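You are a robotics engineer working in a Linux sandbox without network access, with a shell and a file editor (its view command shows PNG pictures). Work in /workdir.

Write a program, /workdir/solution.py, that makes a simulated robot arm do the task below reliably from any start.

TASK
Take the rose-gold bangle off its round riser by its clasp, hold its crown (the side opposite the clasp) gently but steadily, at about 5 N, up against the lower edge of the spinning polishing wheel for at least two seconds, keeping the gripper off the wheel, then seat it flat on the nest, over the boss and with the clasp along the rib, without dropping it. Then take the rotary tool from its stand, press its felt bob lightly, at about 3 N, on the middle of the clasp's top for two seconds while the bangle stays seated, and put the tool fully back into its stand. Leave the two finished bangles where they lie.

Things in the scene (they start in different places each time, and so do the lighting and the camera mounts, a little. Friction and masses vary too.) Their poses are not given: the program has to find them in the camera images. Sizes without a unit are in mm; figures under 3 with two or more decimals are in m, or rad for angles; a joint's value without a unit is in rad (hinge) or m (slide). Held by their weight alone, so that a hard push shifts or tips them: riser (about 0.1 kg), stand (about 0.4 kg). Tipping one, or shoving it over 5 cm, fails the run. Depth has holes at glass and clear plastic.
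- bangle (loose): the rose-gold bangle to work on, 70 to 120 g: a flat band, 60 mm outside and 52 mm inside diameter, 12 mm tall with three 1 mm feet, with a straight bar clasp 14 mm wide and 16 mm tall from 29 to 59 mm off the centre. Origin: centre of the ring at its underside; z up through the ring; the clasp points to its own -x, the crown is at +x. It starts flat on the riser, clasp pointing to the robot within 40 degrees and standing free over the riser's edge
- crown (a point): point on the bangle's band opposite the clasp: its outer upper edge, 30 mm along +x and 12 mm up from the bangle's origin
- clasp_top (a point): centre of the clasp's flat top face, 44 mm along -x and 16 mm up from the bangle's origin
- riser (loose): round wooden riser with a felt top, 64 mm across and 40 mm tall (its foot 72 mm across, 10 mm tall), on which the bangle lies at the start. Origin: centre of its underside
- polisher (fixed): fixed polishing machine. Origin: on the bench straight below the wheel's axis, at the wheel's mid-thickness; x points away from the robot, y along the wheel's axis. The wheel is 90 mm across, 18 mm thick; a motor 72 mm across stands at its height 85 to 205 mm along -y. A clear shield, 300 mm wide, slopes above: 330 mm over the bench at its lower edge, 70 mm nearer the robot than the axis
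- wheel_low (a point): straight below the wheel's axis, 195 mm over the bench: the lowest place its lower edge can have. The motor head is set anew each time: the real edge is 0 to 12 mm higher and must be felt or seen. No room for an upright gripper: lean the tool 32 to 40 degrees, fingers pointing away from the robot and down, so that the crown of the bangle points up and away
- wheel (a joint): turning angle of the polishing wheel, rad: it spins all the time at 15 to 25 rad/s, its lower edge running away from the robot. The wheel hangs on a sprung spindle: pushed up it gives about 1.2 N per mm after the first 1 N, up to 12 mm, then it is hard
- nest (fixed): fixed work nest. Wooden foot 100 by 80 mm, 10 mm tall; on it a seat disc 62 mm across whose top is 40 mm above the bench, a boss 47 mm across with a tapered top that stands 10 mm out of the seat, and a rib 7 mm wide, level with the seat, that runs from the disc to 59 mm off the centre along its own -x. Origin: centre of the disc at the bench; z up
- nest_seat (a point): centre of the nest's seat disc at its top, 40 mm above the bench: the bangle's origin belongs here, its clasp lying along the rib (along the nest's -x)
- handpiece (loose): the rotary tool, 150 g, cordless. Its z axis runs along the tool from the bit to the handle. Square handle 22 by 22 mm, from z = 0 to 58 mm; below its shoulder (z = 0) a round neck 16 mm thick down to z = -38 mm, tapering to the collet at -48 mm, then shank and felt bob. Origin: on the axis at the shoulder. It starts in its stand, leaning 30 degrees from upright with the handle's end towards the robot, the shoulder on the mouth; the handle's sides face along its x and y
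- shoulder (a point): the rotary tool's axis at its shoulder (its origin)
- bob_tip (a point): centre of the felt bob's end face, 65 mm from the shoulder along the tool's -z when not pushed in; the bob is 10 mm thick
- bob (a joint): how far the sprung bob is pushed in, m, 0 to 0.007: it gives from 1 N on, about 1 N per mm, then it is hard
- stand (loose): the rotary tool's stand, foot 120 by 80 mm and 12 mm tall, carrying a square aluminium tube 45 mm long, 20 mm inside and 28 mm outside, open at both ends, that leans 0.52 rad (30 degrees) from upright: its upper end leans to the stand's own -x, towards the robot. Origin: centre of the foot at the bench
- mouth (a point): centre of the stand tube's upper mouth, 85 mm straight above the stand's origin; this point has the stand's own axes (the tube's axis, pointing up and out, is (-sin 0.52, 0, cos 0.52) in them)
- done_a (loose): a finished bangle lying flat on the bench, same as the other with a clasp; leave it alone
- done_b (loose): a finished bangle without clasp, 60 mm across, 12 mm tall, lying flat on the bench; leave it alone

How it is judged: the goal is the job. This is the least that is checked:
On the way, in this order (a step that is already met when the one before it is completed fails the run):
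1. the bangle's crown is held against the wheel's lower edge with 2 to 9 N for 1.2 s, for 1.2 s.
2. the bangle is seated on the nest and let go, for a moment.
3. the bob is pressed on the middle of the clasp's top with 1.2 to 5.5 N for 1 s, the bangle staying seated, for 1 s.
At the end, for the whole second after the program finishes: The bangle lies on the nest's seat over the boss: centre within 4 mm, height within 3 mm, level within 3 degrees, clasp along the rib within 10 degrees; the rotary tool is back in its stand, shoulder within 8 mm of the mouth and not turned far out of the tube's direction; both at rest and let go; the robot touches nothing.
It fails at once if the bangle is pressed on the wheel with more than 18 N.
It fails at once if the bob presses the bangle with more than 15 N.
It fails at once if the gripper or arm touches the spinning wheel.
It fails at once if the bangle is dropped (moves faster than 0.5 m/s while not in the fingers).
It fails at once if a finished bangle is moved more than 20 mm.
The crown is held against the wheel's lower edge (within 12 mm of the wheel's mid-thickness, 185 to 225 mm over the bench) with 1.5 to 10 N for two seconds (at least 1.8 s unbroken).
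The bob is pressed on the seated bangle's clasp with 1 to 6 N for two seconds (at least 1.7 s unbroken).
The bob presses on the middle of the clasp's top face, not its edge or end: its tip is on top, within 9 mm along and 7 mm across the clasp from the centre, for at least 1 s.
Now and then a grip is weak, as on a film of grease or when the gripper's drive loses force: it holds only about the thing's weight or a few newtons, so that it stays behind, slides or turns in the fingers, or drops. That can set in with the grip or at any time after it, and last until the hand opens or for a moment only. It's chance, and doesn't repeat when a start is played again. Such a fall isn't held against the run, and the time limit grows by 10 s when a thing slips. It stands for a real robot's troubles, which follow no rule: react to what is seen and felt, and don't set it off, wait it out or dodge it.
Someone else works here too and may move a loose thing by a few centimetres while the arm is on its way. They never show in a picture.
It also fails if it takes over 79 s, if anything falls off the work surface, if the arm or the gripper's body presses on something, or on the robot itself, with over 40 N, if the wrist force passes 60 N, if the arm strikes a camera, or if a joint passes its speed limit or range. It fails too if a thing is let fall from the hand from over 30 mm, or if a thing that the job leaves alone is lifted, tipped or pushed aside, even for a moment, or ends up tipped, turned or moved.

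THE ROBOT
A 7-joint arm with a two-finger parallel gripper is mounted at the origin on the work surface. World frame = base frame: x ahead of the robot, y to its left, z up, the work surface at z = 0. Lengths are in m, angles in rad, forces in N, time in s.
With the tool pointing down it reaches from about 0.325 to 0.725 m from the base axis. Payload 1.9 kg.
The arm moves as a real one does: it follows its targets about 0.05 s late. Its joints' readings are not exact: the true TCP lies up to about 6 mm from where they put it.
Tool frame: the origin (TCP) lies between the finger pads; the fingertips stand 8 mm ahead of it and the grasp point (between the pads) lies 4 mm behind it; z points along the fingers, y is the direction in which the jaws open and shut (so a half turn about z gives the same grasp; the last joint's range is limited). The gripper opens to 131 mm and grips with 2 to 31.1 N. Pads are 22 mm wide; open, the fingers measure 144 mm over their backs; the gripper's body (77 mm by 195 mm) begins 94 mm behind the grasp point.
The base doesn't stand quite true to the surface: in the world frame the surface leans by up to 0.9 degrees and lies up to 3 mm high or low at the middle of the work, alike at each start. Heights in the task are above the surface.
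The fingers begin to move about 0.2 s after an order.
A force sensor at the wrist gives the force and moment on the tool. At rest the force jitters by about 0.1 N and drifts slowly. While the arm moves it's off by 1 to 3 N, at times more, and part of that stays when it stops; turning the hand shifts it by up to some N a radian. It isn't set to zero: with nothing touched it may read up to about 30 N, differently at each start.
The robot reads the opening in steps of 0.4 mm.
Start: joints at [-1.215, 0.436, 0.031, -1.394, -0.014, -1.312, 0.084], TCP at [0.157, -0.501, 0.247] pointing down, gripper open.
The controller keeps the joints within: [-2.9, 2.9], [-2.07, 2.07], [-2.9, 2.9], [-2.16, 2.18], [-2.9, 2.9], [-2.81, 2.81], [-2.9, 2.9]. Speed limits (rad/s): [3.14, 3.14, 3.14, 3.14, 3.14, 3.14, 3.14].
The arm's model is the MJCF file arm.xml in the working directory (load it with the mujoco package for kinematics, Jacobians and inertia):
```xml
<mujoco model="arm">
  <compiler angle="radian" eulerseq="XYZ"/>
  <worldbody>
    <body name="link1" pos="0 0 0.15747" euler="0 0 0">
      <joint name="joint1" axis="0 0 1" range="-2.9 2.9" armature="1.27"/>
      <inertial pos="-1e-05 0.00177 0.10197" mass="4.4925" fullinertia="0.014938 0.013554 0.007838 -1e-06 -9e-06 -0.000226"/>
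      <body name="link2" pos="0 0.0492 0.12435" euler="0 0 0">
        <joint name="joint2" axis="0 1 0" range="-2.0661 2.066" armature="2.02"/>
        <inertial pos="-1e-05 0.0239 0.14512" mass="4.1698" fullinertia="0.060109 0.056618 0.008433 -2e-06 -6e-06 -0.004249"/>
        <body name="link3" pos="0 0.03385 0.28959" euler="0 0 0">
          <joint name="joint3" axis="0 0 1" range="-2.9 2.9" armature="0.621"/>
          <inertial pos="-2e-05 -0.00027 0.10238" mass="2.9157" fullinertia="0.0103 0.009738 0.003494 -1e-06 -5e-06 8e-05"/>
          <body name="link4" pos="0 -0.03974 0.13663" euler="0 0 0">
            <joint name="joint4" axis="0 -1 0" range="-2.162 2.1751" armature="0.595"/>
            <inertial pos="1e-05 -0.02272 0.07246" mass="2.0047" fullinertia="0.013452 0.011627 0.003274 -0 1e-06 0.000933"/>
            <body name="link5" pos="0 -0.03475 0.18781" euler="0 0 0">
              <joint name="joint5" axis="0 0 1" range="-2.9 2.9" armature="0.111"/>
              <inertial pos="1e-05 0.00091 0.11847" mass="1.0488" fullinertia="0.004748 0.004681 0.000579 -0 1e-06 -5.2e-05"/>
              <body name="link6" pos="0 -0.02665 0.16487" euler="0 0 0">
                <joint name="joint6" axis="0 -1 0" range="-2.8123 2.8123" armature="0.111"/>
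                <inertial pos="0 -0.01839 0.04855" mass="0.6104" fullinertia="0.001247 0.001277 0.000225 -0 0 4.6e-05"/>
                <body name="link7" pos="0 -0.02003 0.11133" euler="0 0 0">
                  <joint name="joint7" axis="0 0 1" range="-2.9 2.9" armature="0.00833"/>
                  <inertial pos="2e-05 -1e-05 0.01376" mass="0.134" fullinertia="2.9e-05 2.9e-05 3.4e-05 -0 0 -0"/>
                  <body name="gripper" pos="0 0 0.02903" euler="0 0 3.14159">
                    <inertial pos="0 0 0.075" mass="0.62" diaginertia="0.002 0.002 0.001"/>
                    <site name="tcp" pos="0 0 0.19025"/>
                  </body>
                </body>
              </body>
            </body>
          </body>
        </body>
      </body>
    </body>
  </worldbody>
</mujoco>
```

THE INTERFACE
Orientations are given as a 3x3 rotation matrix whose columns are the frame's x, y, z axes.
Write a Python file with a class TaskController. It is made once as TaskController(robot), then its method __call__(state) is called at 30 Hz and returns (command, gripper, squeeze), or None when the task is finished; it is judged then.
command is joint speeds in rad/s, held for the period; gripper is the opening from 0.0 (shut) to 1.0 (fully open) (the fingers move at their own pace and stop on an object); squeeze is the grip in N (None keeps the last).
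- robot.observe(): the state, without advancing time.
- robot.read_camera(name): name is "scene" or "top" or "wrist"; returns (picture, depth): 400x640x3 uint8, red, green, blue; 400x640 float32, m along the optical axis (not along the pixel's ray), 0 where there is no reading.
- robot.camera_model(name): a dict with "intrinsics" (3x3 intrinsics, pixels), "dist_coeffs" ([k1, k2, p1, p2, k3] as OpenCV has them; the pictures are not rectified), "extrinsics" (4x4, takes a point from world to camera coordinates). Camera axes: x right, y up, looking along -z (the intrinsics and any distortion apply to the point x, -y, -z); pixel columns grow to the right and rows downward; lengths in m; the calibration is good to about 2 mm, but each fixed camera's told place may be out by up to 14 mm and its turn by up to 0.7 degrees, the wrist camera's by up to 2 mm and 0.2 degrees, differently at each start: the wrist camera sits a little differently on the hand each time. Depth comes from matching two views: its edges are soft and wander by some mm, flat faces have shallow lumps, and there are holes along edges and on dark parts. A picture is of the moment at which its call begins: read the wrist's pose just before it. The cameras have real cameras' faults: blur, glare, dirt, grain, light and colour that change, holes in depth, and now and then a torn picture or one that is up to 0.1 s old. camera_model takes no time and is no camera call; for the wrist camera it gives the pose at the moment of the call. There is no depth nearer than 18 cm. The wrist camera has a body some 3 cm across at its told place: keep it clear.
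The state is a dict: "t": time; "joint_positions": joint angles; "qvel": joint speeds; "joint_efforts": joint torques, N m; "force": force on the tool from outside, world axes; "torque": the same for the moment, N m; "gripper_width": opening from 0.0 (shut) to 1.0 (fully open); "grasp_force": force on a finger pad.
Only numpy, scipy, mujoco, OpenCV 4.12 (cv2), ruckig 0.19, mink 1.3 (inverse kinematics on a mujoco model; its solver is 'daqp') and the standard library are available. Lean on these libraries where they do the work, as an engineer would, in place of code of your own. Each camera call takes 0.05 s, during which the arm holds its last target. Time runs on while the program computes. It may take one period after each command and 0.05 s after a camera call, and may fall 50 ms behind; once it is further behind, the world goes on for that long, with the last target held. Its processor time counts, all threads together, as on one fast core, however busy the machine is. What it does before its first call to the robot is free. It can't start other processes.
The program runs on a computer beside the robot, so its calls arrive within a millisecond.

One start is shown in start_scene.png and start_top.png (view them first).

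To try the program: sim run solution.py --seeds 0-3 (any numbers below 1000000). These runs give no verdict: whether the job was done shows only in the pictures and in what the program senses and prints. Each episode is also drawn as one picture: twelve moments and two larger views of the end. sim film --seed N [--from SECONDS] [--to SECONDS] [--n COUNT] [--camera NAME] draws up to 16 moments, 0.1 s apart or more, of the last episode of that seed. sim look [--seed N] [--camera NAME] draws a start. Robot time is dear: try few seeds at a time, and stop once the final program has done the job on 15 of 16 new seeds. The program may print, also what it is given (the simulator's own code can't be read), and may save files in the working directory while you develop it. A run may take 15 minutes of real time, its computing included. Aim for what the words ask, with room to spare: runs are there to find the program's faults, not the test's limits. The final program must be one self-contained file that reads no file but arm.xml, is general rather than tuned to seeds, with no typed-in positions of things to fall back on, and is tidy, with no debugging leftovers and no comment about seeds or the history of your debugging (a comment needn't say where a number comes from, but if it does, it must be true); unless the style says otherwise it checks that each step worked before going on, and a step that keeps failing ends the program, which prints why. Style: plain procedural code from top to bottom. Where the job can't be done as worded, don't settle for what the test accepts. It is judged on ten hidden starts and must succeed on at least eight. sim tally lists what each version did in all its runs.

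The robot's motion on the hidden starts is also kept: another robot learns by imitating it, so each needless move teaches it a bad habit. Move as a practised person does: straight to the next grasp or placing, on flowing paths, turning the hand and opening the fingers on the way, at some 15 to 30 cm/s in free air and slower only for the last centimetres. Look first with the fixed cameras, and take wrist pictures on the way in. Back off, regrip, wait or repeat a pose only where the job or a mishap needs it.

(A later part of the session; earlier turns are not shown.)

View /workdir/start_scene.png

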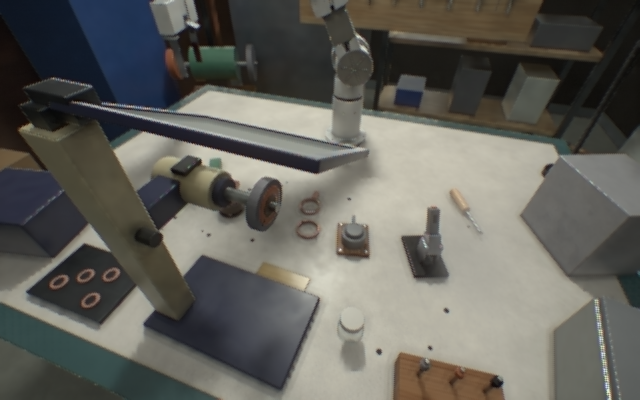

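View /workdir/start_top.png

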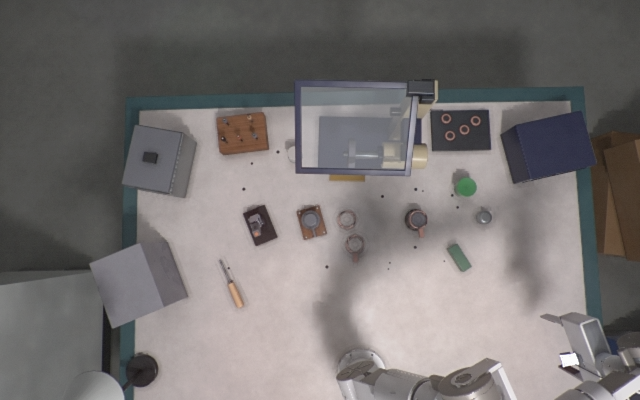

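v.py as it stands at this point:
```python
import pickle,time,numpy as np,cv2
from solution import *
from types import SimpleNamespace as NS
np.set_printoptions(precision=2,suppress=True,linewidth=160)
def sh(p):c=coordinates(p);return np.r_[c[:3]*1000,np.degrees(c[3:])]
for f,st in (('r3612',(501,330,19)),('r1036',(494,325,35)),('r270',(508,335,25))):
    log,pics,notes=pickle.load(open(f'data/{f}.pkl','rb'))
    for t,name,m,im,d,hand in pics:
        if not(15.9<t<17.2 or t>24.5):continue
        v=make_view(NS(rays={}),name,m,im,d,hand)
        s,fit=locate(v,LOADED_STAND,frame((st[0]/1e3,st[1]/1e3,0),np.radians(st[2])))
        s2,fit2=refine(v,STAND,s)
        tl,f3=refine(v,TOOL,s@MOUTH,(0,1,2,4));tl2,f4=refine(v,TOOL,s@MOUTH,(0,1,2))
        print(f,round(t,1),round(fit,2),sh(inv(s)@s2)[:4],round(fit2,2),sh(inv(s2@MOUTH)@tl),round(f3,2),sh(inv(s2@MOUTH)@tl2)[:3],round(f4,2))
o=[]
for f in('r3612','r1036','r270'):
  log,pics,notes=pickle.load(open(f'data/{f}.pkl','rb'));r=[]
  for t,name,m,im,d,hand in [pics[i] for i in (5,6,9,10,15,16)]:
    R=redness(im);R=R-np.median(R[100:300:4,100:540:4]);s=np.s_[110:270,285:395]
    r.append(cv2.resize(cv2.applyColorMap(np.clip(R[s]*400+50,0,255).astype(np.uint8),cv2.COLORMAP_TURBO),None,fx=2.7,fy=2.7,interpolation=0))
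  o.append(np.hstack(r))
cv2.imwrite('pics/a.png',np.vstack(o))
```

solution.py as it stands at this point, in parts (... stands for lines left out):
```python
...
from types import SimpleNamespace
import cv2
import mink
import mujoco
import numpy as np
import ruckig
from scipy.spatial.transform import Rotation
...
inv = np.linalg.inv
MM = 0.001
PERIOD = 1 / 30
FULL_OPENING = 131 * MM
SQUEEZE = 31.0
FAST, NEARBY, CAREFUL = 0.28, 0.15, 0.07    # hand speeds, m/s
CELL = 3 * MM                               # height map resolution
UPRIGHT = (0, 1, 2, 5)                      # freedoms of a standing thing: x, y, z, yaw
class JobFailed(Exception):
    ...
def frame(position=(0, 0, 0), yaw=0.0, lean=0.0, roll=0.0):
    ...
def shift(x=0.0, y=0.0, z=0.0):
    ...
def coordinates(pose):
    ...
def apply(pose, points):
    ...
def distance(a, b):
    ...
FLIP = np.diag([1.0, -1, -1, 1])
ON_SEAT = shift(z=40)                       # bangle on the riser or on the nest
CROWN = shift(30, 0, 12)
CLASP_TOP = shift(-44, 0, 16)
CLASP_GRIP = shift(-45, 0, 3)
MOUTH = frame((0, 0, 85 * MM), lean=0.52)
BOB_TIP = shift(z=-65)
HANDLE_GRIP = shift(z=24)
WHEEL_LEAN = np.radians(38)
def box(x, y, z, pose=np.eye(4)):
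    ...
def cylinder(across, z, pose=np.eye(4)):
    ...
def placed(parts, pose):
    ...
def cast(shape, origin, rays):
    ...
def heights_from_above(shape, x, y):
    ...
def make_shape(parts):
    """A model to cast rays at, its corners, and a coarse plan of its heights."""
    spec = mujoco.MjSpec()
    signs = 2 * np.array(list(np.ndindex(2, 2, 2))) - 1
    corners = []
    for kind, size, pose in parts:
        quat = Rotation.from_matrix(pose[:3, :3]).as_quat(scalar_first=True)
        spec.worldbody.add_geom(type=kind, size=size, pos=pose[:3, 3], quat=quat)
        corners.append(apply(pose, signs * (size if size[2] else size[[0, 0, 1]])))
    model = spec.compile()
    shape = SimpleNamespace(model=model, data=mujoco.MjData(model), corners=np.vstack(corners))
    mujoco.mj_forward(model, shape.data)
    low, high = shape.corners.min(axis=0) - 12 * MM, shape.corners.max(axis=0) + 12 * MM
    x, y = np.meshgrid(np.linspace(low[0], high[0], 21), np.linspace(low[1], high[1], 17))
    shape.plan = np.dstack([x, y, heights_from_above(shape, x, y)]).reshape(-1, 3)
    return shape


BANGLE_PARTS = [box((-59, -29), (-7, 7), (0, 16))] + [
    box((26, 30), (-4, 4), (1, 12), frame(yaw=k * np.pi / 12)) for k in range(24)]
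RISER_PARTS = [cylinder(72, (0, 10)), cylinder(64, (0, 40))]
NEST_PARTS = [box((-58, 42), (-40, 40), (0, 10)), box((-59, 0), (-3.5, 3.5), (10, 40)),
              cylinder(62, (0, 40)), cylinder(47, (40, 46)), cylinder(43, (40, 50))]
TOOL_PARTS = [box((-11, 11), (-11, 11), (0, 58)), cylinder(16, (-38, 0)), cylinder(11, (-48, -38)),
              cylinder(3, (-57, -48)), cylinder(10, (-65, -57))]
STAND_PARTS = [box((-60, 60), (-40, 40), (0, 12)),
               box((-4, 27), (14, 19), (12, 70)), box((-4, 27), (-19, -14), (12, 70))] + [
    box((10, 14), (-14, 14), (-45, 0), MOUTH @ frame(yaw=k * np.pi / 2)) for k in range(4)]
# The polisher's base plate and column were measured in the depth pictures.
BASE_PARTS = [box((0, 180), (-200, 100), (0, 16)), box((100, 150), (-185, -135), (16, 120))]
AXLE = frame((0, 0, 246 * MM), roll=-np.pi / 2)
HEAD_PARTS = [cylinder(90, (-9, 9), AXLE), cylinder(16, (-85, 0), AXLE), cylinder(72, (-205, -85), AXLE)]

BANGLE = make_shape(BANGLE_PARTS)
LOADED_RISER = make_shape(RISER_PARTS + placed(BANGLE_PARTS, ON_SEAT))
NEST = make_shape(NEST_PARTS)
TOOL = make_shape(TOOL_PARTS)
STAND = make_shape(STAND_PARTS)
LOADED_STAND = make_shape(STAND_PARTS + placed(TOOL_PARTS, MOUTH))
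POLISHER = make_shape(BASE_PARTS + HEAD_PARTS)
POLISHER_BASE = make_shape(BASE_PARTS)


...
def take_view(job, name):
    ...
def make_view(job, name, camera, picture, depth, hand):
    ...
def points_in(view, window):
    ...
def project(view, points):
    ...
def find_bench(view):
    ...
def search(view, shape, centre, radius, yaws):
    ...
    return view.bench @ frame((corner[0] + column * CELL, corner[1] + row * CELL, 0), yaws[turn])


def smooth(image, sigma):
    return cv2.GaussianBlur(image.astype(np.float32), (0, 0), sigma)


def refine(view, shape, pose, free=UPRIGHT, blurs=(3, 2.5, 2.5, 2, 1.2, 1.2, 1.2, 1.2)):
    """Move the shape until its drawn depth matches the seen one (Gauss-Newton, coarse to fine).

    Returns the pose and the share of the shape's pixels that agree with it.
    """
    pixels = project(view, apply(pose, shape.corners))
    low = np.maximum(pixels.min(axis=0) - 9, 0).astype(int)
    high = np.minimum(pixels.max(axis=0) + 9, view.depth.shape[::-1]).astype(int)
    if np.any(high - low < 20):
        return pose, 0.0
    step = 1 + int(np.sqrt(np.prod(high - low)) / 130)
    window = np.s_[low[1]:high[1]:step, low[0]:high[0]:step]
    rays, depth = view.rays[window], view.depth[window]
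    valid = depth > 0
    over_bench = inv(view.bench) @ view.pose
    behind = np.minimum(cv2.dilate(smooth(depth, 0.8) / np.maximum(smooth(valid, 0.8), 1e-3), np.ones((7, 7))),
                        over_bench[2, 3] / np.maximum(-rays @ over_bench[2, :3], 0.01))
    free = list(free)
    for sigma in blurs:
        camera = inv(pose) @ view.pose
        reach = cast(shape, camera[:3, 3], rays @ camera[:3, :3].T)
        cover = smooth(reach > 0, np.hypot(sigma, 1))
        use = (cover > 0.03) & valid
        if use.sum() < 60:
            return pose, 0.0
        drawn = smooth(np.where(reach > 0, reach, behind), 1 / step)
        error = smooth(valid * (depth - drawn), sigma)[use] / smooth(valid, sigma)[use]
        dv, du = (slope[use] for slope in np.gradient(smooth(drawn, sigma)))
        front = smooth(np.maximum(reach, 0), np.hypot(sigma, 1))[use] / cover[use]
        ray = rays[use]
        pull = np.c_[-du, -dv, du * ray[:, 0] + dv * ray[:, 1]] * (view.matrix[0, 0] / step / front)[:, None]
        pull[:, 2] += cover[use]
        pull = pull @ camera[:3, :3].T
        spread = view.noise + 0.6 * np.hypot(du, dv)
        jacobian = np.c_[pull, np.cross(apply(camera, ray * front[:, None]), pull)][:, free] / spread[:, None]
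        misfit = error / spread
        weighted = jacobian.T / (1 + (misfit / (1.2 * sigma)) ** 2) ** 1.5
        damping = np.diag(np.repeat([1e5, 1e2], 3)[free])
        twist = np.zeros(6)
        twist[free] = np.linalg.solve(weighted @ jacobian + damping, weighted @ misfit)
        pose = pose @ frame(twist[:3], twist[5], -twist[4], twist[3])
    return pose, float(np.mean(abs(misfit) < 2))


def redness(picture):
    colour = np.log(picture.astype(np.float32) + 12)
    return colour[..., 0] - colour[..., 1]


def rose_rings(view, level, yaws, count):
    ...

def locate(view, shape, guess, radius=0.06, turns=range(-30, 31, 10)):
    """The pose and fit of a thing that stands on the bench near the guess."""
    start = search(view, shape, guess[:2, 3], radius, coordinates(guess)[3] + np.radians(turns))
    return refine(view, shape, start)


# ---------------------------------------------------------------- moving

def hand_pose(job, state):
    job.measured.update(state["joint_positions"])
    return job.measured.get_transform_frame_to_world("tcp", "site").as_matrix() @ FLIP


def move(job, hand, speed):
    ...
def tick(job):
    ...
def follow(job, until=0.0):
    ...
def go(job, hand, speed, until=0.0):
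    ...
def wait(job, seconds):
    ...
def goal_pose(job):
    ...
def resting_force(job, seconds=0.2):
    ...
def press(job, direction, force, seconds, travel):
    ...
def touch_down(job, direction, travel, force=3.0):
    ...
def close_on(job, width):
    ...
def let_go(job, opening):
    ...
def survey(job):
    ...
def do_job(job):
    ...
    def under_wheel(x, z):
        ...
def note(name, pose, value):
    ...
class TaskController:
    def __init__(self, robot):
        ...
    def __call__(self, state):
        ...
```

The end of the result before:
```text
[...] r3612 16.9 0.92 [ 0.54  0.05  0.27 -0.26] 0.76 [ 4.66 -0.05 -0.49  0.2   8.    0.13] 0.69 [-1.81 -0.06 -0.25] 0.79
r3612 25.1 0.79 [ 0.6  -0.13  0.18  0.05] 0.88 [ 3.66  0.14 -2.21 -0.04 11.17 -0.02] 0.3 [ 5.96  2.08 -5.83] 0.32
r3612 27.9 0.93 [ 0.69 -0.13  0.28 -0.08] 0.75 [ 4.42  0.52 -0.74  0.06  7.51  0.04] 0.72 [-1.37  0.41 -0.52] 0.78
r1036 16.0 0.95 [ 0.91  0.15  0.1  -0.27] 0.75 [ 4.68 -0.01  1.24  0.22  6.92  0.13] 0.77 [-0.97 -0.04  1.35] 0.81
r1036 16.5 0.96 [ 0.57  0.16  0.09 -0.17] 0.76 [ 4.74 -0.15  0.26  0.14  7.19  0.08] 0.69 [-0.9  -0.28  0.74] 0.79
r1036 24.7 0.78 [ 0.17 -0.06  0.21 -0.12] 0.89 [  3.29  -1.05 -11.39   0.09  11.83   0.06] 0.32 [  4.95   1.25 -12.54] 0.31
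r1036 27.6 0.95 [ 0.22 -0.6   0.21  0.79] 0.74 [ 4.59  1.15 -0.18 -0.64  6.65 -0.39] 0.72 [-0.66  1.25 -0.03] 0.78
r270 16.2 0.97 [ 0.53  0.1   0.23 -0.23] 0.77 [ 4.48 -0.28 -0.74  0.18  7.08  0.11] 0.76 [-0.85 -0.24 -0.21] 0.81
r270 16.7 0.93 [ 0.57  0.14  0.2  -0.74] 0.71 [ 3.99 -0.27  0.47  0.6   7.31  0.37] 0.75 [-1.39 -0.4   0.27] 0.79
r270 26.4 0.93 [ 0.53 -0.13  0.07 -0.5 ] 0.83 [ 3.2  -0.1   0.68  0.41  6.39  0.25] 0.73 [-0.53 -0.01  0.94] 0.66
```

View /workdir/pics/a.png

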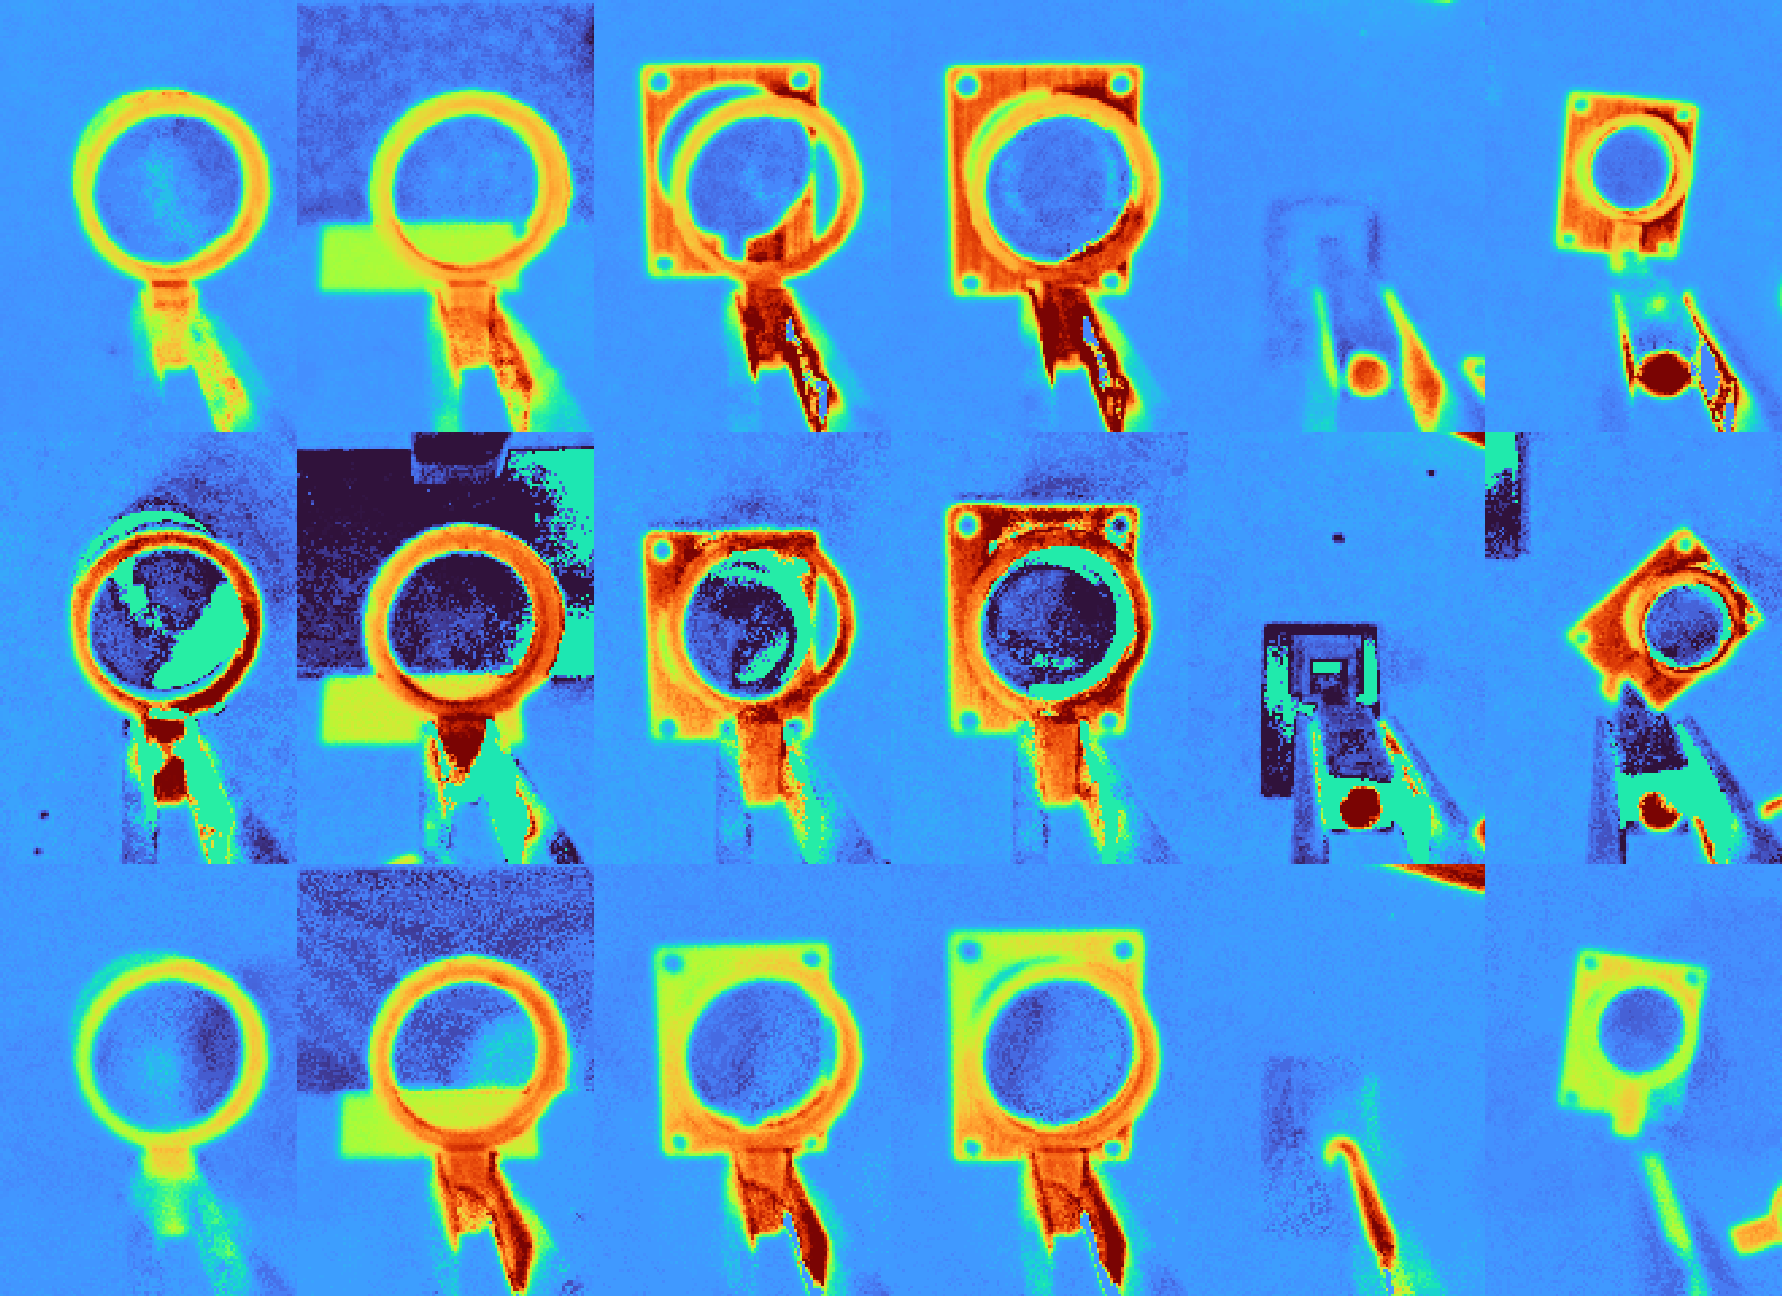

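```bash
cd /workdir; python - <<'E'
s=open('solution.py').read()
s=s.replace('''def refine(view, shape, pose, free=UPRIGHT, blurs=(3, 2.5, 2.5, 2, 1.2, 1.2, 1.2, 1.2)):''','''def draw(view, shape, pose, rays):
    """The shape's depth along the camera's rays, negative where they miss it."""
    camera = inv(pose) @ view.pose
    return cast(shape, camera[:3, 3], rays @ camera[:3, :3].T)


def window_round(view, shape, pose, margin):
    pixels = project(view, apply(pose, shape.corners))
    size = view.depth.shape[::-1]
    return (np.clip(pixels.min(axis=0) - margin, 0, size).astype(int),
            np.clip(pixels.max(axis=0) + margin, 0, size).astype(int))


def refine(view, shape, pose, free=UPRIGHT, support=None, blurs=(3, 2.5, 2.5, 2, 1.2, 1.2, 1.2, 1.2)):''')
s=s.replace('''    pixels = project(view, apply(pose, shape.corners))
    low = np.maximum(pixels.min(axis=0) - 9, 0).astype(int)
    high = np.minimum(pixels.max(axis=0) + 9, view.depth.shape[::-1]).astype(int)
''','''    low, high = window_round(view, shape, pose, 9)
''')
s=s.replace('''    free = list(free)
''','''    fixed = draw(view, *support, rays) if support else np.zeros_like(depth)
    behind = np.where(fixed > 0, fixed, behind)
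    free = list(free)
''')
s=s.replace('''        reach = cast(shape, camera[:3, 3], rays @ camera[:3, :3].T)
''','''        reach = draw(view, shape, pose, rays)
        reach[(fixed > 0) & (fixed < reach)] = -1
''')
s=s.replace('''    colour = np.log(picture.astype(np.float32) + 12)
    return colour[..., 0] - colour[..., 1]
''','''    """Log of red over green, with the picture's typical colour as white."""
    colour = np.log(picture / np.float32(np.percentile(picture[::8, ::8], 70, axis=(0, 1)) + 1) + np.float32(0.08))
    return colour[..., 0] - colour[..., 1]
''')
s=s.replace("TOOL_PARTS = [","CAP_PARTS = [cylinder(12, (58, 60))]\nTOOL_PARTS = CAP_PARTS + [")
s=s.replace("TOOL = make","CAP = make_shape(CAP_PARTS)\nFINGER = make_shape([box((-11, 11), (-4, 4), (-8, 70))])\nRISER = make_shape(RISER_PARTS)\nTOOL = make")
s=s.replace('''# ---------------------------------------------------------------- moving
''','''def grip_scorer(view, shape, red_part, width):
    """A function that rates how well a pose in the hand explains the wrist picture.

    Most of a held thing is too near for depth, so this counts the pixels that have the right
    colour and have either the right depth or, where they should, none.
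    """
    window = np.s_[90:290, 270:420]
    rays, depth = view.rays[window], view.raw[window]
    red = np.clip((redness(view.picture)[window] - 0.17) / 0.08, -1, 1)
    nearest = cv2.erode(depth, np.ones((3, 3)))
    fingers = np.full(depth.shape, np.inf)
    for side in (-1, 1):
        reach = draw(view, FINGER, view.hand @ shift(y=side * (width / MM / 2 + 4)), rays)
        fingers = np.where(reach > 0, np.minimum(fingers, reach), fingers)

    def score(held, step=1):
        pose = view.hand @ held
        low, high = (np.maximum(corner - (270, 90), 0) for corner in window_round(view, shape, pose, 1))
        part = np.s_[low[1]:high[1]:step, low[0]:high[0]:step]
        if not rays[part].size:
            return 0.0
        reach = draw(view, shape, pose, rays[part])
        shown = (reach > 0) & (reach < fingers[part])
        reach, seen, near = reach[shown], depth[part][shown], nearest[part][shown]
        gap = np.where(seen > 0, np.clip(reach, near, seen) - reach, 0)
        evidence = np.where(seen > 0, np.clip(1.5 - abs(gap) / (3 * MM), -1, 1), np.where(reach < NEAR + 5 * MM, 1, 0))
        evidence = np.where((seen > 0) & (reach < NEAR - 5 * MM), np.where(near > 0, -1, 0), evidence)
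        colour = red[part][shown]
        if red_part is shape:
            return np.minimum(evidence, colour).sum() * step ** 2
        on_red = draw(view, red_part, pose, rays[part][shown])
        on_red = (on_red > 0) & (on_red < reach + MM)
        return (evidence.sum() + 3 * colour[on_red].sum()) * step ** 2
    return score


# ---------------------------------------------------------------- moving
''')
s=s.replace("CELL = 3","NEAR = 0.18                                 # no depth nearer than this\nCELL = 3")
open('solution.py','w').write(s)
E
cat > exp1.py <<'E'

SQ=[31.]
_tick=tick
def tick(job):
    for c,g,s in _tick(job): yield c,g,SQ[0]
def do_job(job):
    survey(job)
    job.opening = 42 * MM
    yield from go(job, job.riser @ ON_SEAT @ CLASP_GRIP @ shift(z=45), FAST)
    yield from wait(job,.2)
    view = take_view(job, "wrist")
    riser, fit = locate(view, LOADED_RISER, job.riser)
    bangle, fit = refine(view, BANGLE, riser @ ON_SEAT,support=(RISER,riser));note('b',bangle,fit)
    yield from go(job, bangle @ CLASP_GRIP, CAREFUL, 0.15)
    yield from close_on(job, 14 * MM)
    yield from go(job, shift(z=22) @ goal_pose(job), NEARBY)
    take_view(job,'wrist')
    yield from go(job, shift(z=40) @ goal_pose(job), NEARBY)
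    yield from go(job, frame((.4,.0,.125),0), NEARBY)
    for sq in (31,8,5,4,3,2.5,2,2):
        SQ[0]=sq
        yield from wait(job,.5)
        take_view(job,'wrist');take_view(job,'scene');print(sq,job.state['grasp_force'],job.state['gripper_width']*131)
    for lean in (.2,.0,-.4,0):
        yield from go(job, frame((.42,.0,.125),0,lean), NEARBY)
        take_view(job,'wrist');take_view(job,'scene')
E
cat solution.py exp1.py hook.py > dev.py; sim run dev.py --seeds 3
```

```text
seed 3: ran (17.27 s, 0.64 s of it while the program computed)
  peaks (forces smoothed over 0.04 s; joint_speed as a share of its limit): {'wrist_N': 1.83, 'joint_speed': 0.25}
  printed:
     0.00 nest      [ 486.4  178.9   -8.1 |  -5.6  -0.3  -0.7] 1.0
     0.00 stand     [ 512.4  353.0  -10.0 |  16.8  -0.5  -0.5] 0.9847
     0.00 polisher  [ 654.7  -19.5   -6.6 |   1.8  -0.3  -0.6] 0.9457
     0.00 riser     [ 460.0 -200.0    0.0 |  10.0  -0.0   0.0] 0.0
     3.01 b         [ 460.8 -186.7   41.8 |   5.8  -0.7  -0.1] 0.9979
    31 30.998010635375977 13.657064471879288
    8 7.999956160783768 14.016460905349794
    5 4.999995231628418 14.016460905349794
    4 3.9999816566705704 14.016460905349794
    3 2.9998844861984253 14.016460905349794
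    2.5 2.4999450892210007 14.016460905349794
    2 1.9999750703573227 14.016460905349794
    2 1.9999895989894867 14.016460905349794
    data/r3278.pkl
seed 3 drawn, picture: /workdir/pics/film_15_3.png
1 run
```

```bash
cd /workdir; cat > ih.py <<'E'
import pickle,time,numpy as np,cv2
from solution import *
from scipy.optimize import minimize
from types import SimpleNamespace as NS
np.set_printoptions(precision=1,suppress=True,linewidth=160)
def sh(p):c=coordinates(p);return np.r_[c[:3]*1000,np.degrees(c[3:])]
def mk(x,base,piv):return shift(x[0],x[1],x[2]+piv)@frame(lean=np.radians(x[3]))@shift(z=-piv)@base
def est(v,shape,red,w,base,grid):
    sc=grip_scorer(v,shape,red,w);t=time.time()
    g=np.array(grid,float);x0=g[np.argmax([sc(mk(x,base,5),2) for x in g])]
    r=minimize(lambda x:-sc(mk(x,base,5)),x0,method='Nelder-Mead',options=dict(initial_simplex=x0+np.vstack([np.zeros(4),np.diag([2,1.5,-3,-4])]),maxfev=90,xatol=.3,fatol=2))
    return r.x,-r.fun,sc(base),time.time()-t
def ov(v,shape,held,txt):
    s=np.s_[110:280,280:400];a=cv2.resize((255*(v.picture[s][...,::-1]/255.)**.6).astype(np.uint8),None,fx=2.2,fy=2.2,interpolation=cv2.INTER_CUBIC)
    r=cv2.resize(v.rays[s],a.shape[1::-1])
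    for S,p,c in ((shape,v.hand@held,(0,255,0)),(CAP if shape is TOOL else shape,v.hand@held,(0,255,0))):
        cv2.drawContours(a,cv2.findContours((draw(v,S,p,r)>0).astype(np.uint8),cv2.RETR_LIST,1)[0],-1,c)
    cv2.putText(a,txt,(2,14),0,.45,(0,0,255));return a
def sheet(o,f='pics/a.png'):
    while len(o)%7:o.append(o[0]*0)
    cv2.imwrite(f,np.vstack([np.hstack(o[i:i+7]) for i in range(0,len(o),7)]))
GB=[(dx,0,dz,a) for a in range(-100,11,10) for dx in (-5,0,5) for dz in (0,-6,-12)]
GT=[(dx,0,dz,a) for a in range(-32,17,8) for dx in (-4,0,4) for dz in (8,0,-8,-16,-24,-32)]
if __name__=='__main__':
  o=[]
  for f,t0,t1,kind in (('r3278',4,99,0),('r3612',4.5,14,0),('r1036',4.6,14,0),('r3612',18,26,1),('r1036',17.5,25,1)):
    log,pics,notes=pickle.load(open(f'data/{f}.pkl','rb'))
    for t,name,m,im,d,hand in pics:
        if name!='wrist' or not t0<t<t1:continue
        v=make_view(NS(rays={}),name,m,im,d,hand)
        a=(TOOL,CAP,.022,inv(HANDLE_GRIP),GT) if kind else (BANGLE,BANGLE,.014,inv(CLASP_GRIP),GB)
        x,s,s0,dt=est(v,*a);print(f,round(t,1),x,round(s),round(s0),round(dt,2));o.append(ov(v,a[0],mk(x,a[3],5),str(x)))
  sheet(o)
  for f,st in (('r3612',(501,330,19)),('r1036',(494,325,35)),('r270',(508,335,25))):
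    log,pics,notes=pickle.load(open(f'data/{f}.pkl','rb'))
    for t,name,m,im,d,hand in pics:
        if not(15.9<t<17.2 or t>24.5):continue
        v=make_view(NS(rays={}),name,m,im,d,hand)
        s,fit=locate(v,LOADED_STAND,frame((st[0]/1e3,st[1]/1e3,0),np.radians(st[2])))
        s2,fit2=refine(v,STAND,s,support=(TOOL,s@MOUTH))
        tl,f3=refine(v,TOOL,s@MOUTH,(0,1,2,4),(STAND,s2))
        print(f,round(t,1),round(fit,2),sh(inv(s)@s2)[:4],round(fit2,2),sh(inv(s2@MOUTH)@tl),round(f3,2))
E
OMP_NUM_THREADS=1 python ih.py
```

View /workdir/pics/a.png

```text
r3278 4.9 [-0.3  0.6 -7.8  7. ] 1349 1168 0.14
r3278 7.7 [-0.5 -0.3 -7.   3.6] 1257 1049 0.15
r3278 8.3 [  0.9   0.4  -0.3 -19.1] 1074 -64 0.08
r3278 8.9 [  0.6   0.6  -1.1 -18.3] 1046 -109 0.09
r3278 9.5 [  0.7   0.6  -0.5 -18.5] 1070 -78 0.1
r3278 10.1 [  0.7   0.6  -0.6 -18.7] 1064 -69 0.09
r3278 10.7 [  0.2   0.6  -2.3 -49.9] 1001 -1002 0.08
r3278 11.3 [ -0.4   0.4  -2.9 -49.2] 1010 -1044 0.1
r3278 11.9 [ -0.1   0.5  -2.4 -49.6] 972 -951 0.08
r3278 12.8 [ -1.6   0.7  -3.2 -70.4] 770 -1105 0.08
r3278 13.6 [ -2.1   0.7  -3.9 -73.5] 716 -1283 0.1
r3278 14.7 [ -3.    1.   -3.1 -72.1] 662 -1373 0.09
r3278 15.9 [ -1.8   0.9  -3.5 -73.9] 734 -1219 0.1
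r3612 4.7 [ 0.1 -0.5 -2.5 -2.2] 1452 1343 0.11
r3612 6.0 [ 0.  -0.4 -4.8  4.4] 1480 1406 0.13
r3612 6.8 [-0.2 -0.4 -3.1  3.1] 1045 1010 0.12
r3612 11.6 [-0.1 -0.3 -2.7  2.5] 1224 1194 0.12
r3612 13.1 [ 0.4 -0.7 -1.8 -4.4] 1536 1406 0.15
r3612 13.6 [ 0.1 -0.1 -2.2 -1.3] 1625 1550 0.13
r1036 4.9 [-0.7  1.5 -1.1 -2. ] 1261 839 0.15
r1036 6.3 [-0.6  1.7 -1.1 -2.7] 1357 1122 0.15
r1036 7.0 [-1.3  1.7 -5.2  5.5] 939 573 0.13
r1036 11.4 [-1.8  1.7 -6.   5. ] 1012 634 0.16
r1036 12.6 [-0.1  1.3  1.2 -7.4] 1466 1165 0.12
r1036 13.1 [ 0.1  1.4  1.8 -7.4] 1483 1152 0.12
r3612 18.0 [-0.2  1.4  8.7 -5.2] 1749 1289 0.06
r3612 18.8 [-1.9 -0.   0.4  0.4] 1792 1405 0.07
r3612 19.8 [-0.2  0.   5.1 -2.1] 1893 1549 0.06
r3612 23.8 [-0.1  0.3  6.  -2.1] 1880 1616 0.05
r3612 25.1 [-1.2  0.1  2.3  0.3] 1870 1467 0.06
r1036 17.7 [-1.4  0.7 -9.2 11.8] 1517 1220 0.06
r1036 18.4 [-1.2  1.3  1.2  0.1] 1757 1478 0.06
r1036 19.4 [-1.8  1.5  1.   2.2] 1564 1227 0.06
r1036 23.4 [-2.1  1.2 -0.6  3.7] 1478 1148 0.06
r1036 24.7 [-1.   1.3  0.9  1.2] 1770 1535 0.06
r3612 16.4 0.97 [ 0.9  0.2  0.1 -0.6] 0.98 [-2.2 -0.5 -0.1  0.5 -0.5  0.3] 0.99
r3612 16.9 0.93 [1.  0.1 0.1 0.1] 0.97 [-2.7 -0.4 -0.1 -0.  -0.7 -0. ] 0.99
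r3612 25.1 0.79 [ 0.1 -0.   0.   0.1] 0.88 [ -3.9  -2.2 -19.6  -0.1  10.7  -0.1] 0.36
r3612 27.9 0.94 [ 0.9  0.   0.1 -0.1] 0.97 [-2.7  0.2 -0.5  0.  -1.6  0. ] 0.98
r1036 16.0 0.96 [ 0.8  0.1  0.  -0.2] 0.95 [-2.2 -0.1  0.6  0.1 -1.5  0.1] 0.99
r1036 16.5 0.98 [ 0.8  0.2 -0.   0.2] 0.98 [-1.6 -0.2  0.5 -0.2 -0.6 -0.1] 1.0
r1036 24.7 0.78 [ 0. -0.  0.  0.] 0.87 [ -5.5  -3.4 -26.7  -0.   11.9  -0. ] 0.4
r1036 27.6 0.97 [ 0.4 -0.1  0.1  0.4] 0.97 [-1.8  0.7 -0.  -0.4 -1.3 -0.2] 0.99
r270 16.2 0.99 [ 0.5  0.2  0.1 -0.2] 0.99 [-2.5 -0.3 -0.4  0.2 -1.6  0.1] 0.99
r270 16.7 0.95 [ 0.7  0.   0.  -0.3] 0.94 [-1.9 -0.3  0.2  0.2 -0.5  0.1] 0.98
r270 26.4 0.94 [ 0.1  0.1  0.  -0.2] 0.95 [-0.7 -0.5 -0.2  0.2  1.2  0.1] 0.77
```

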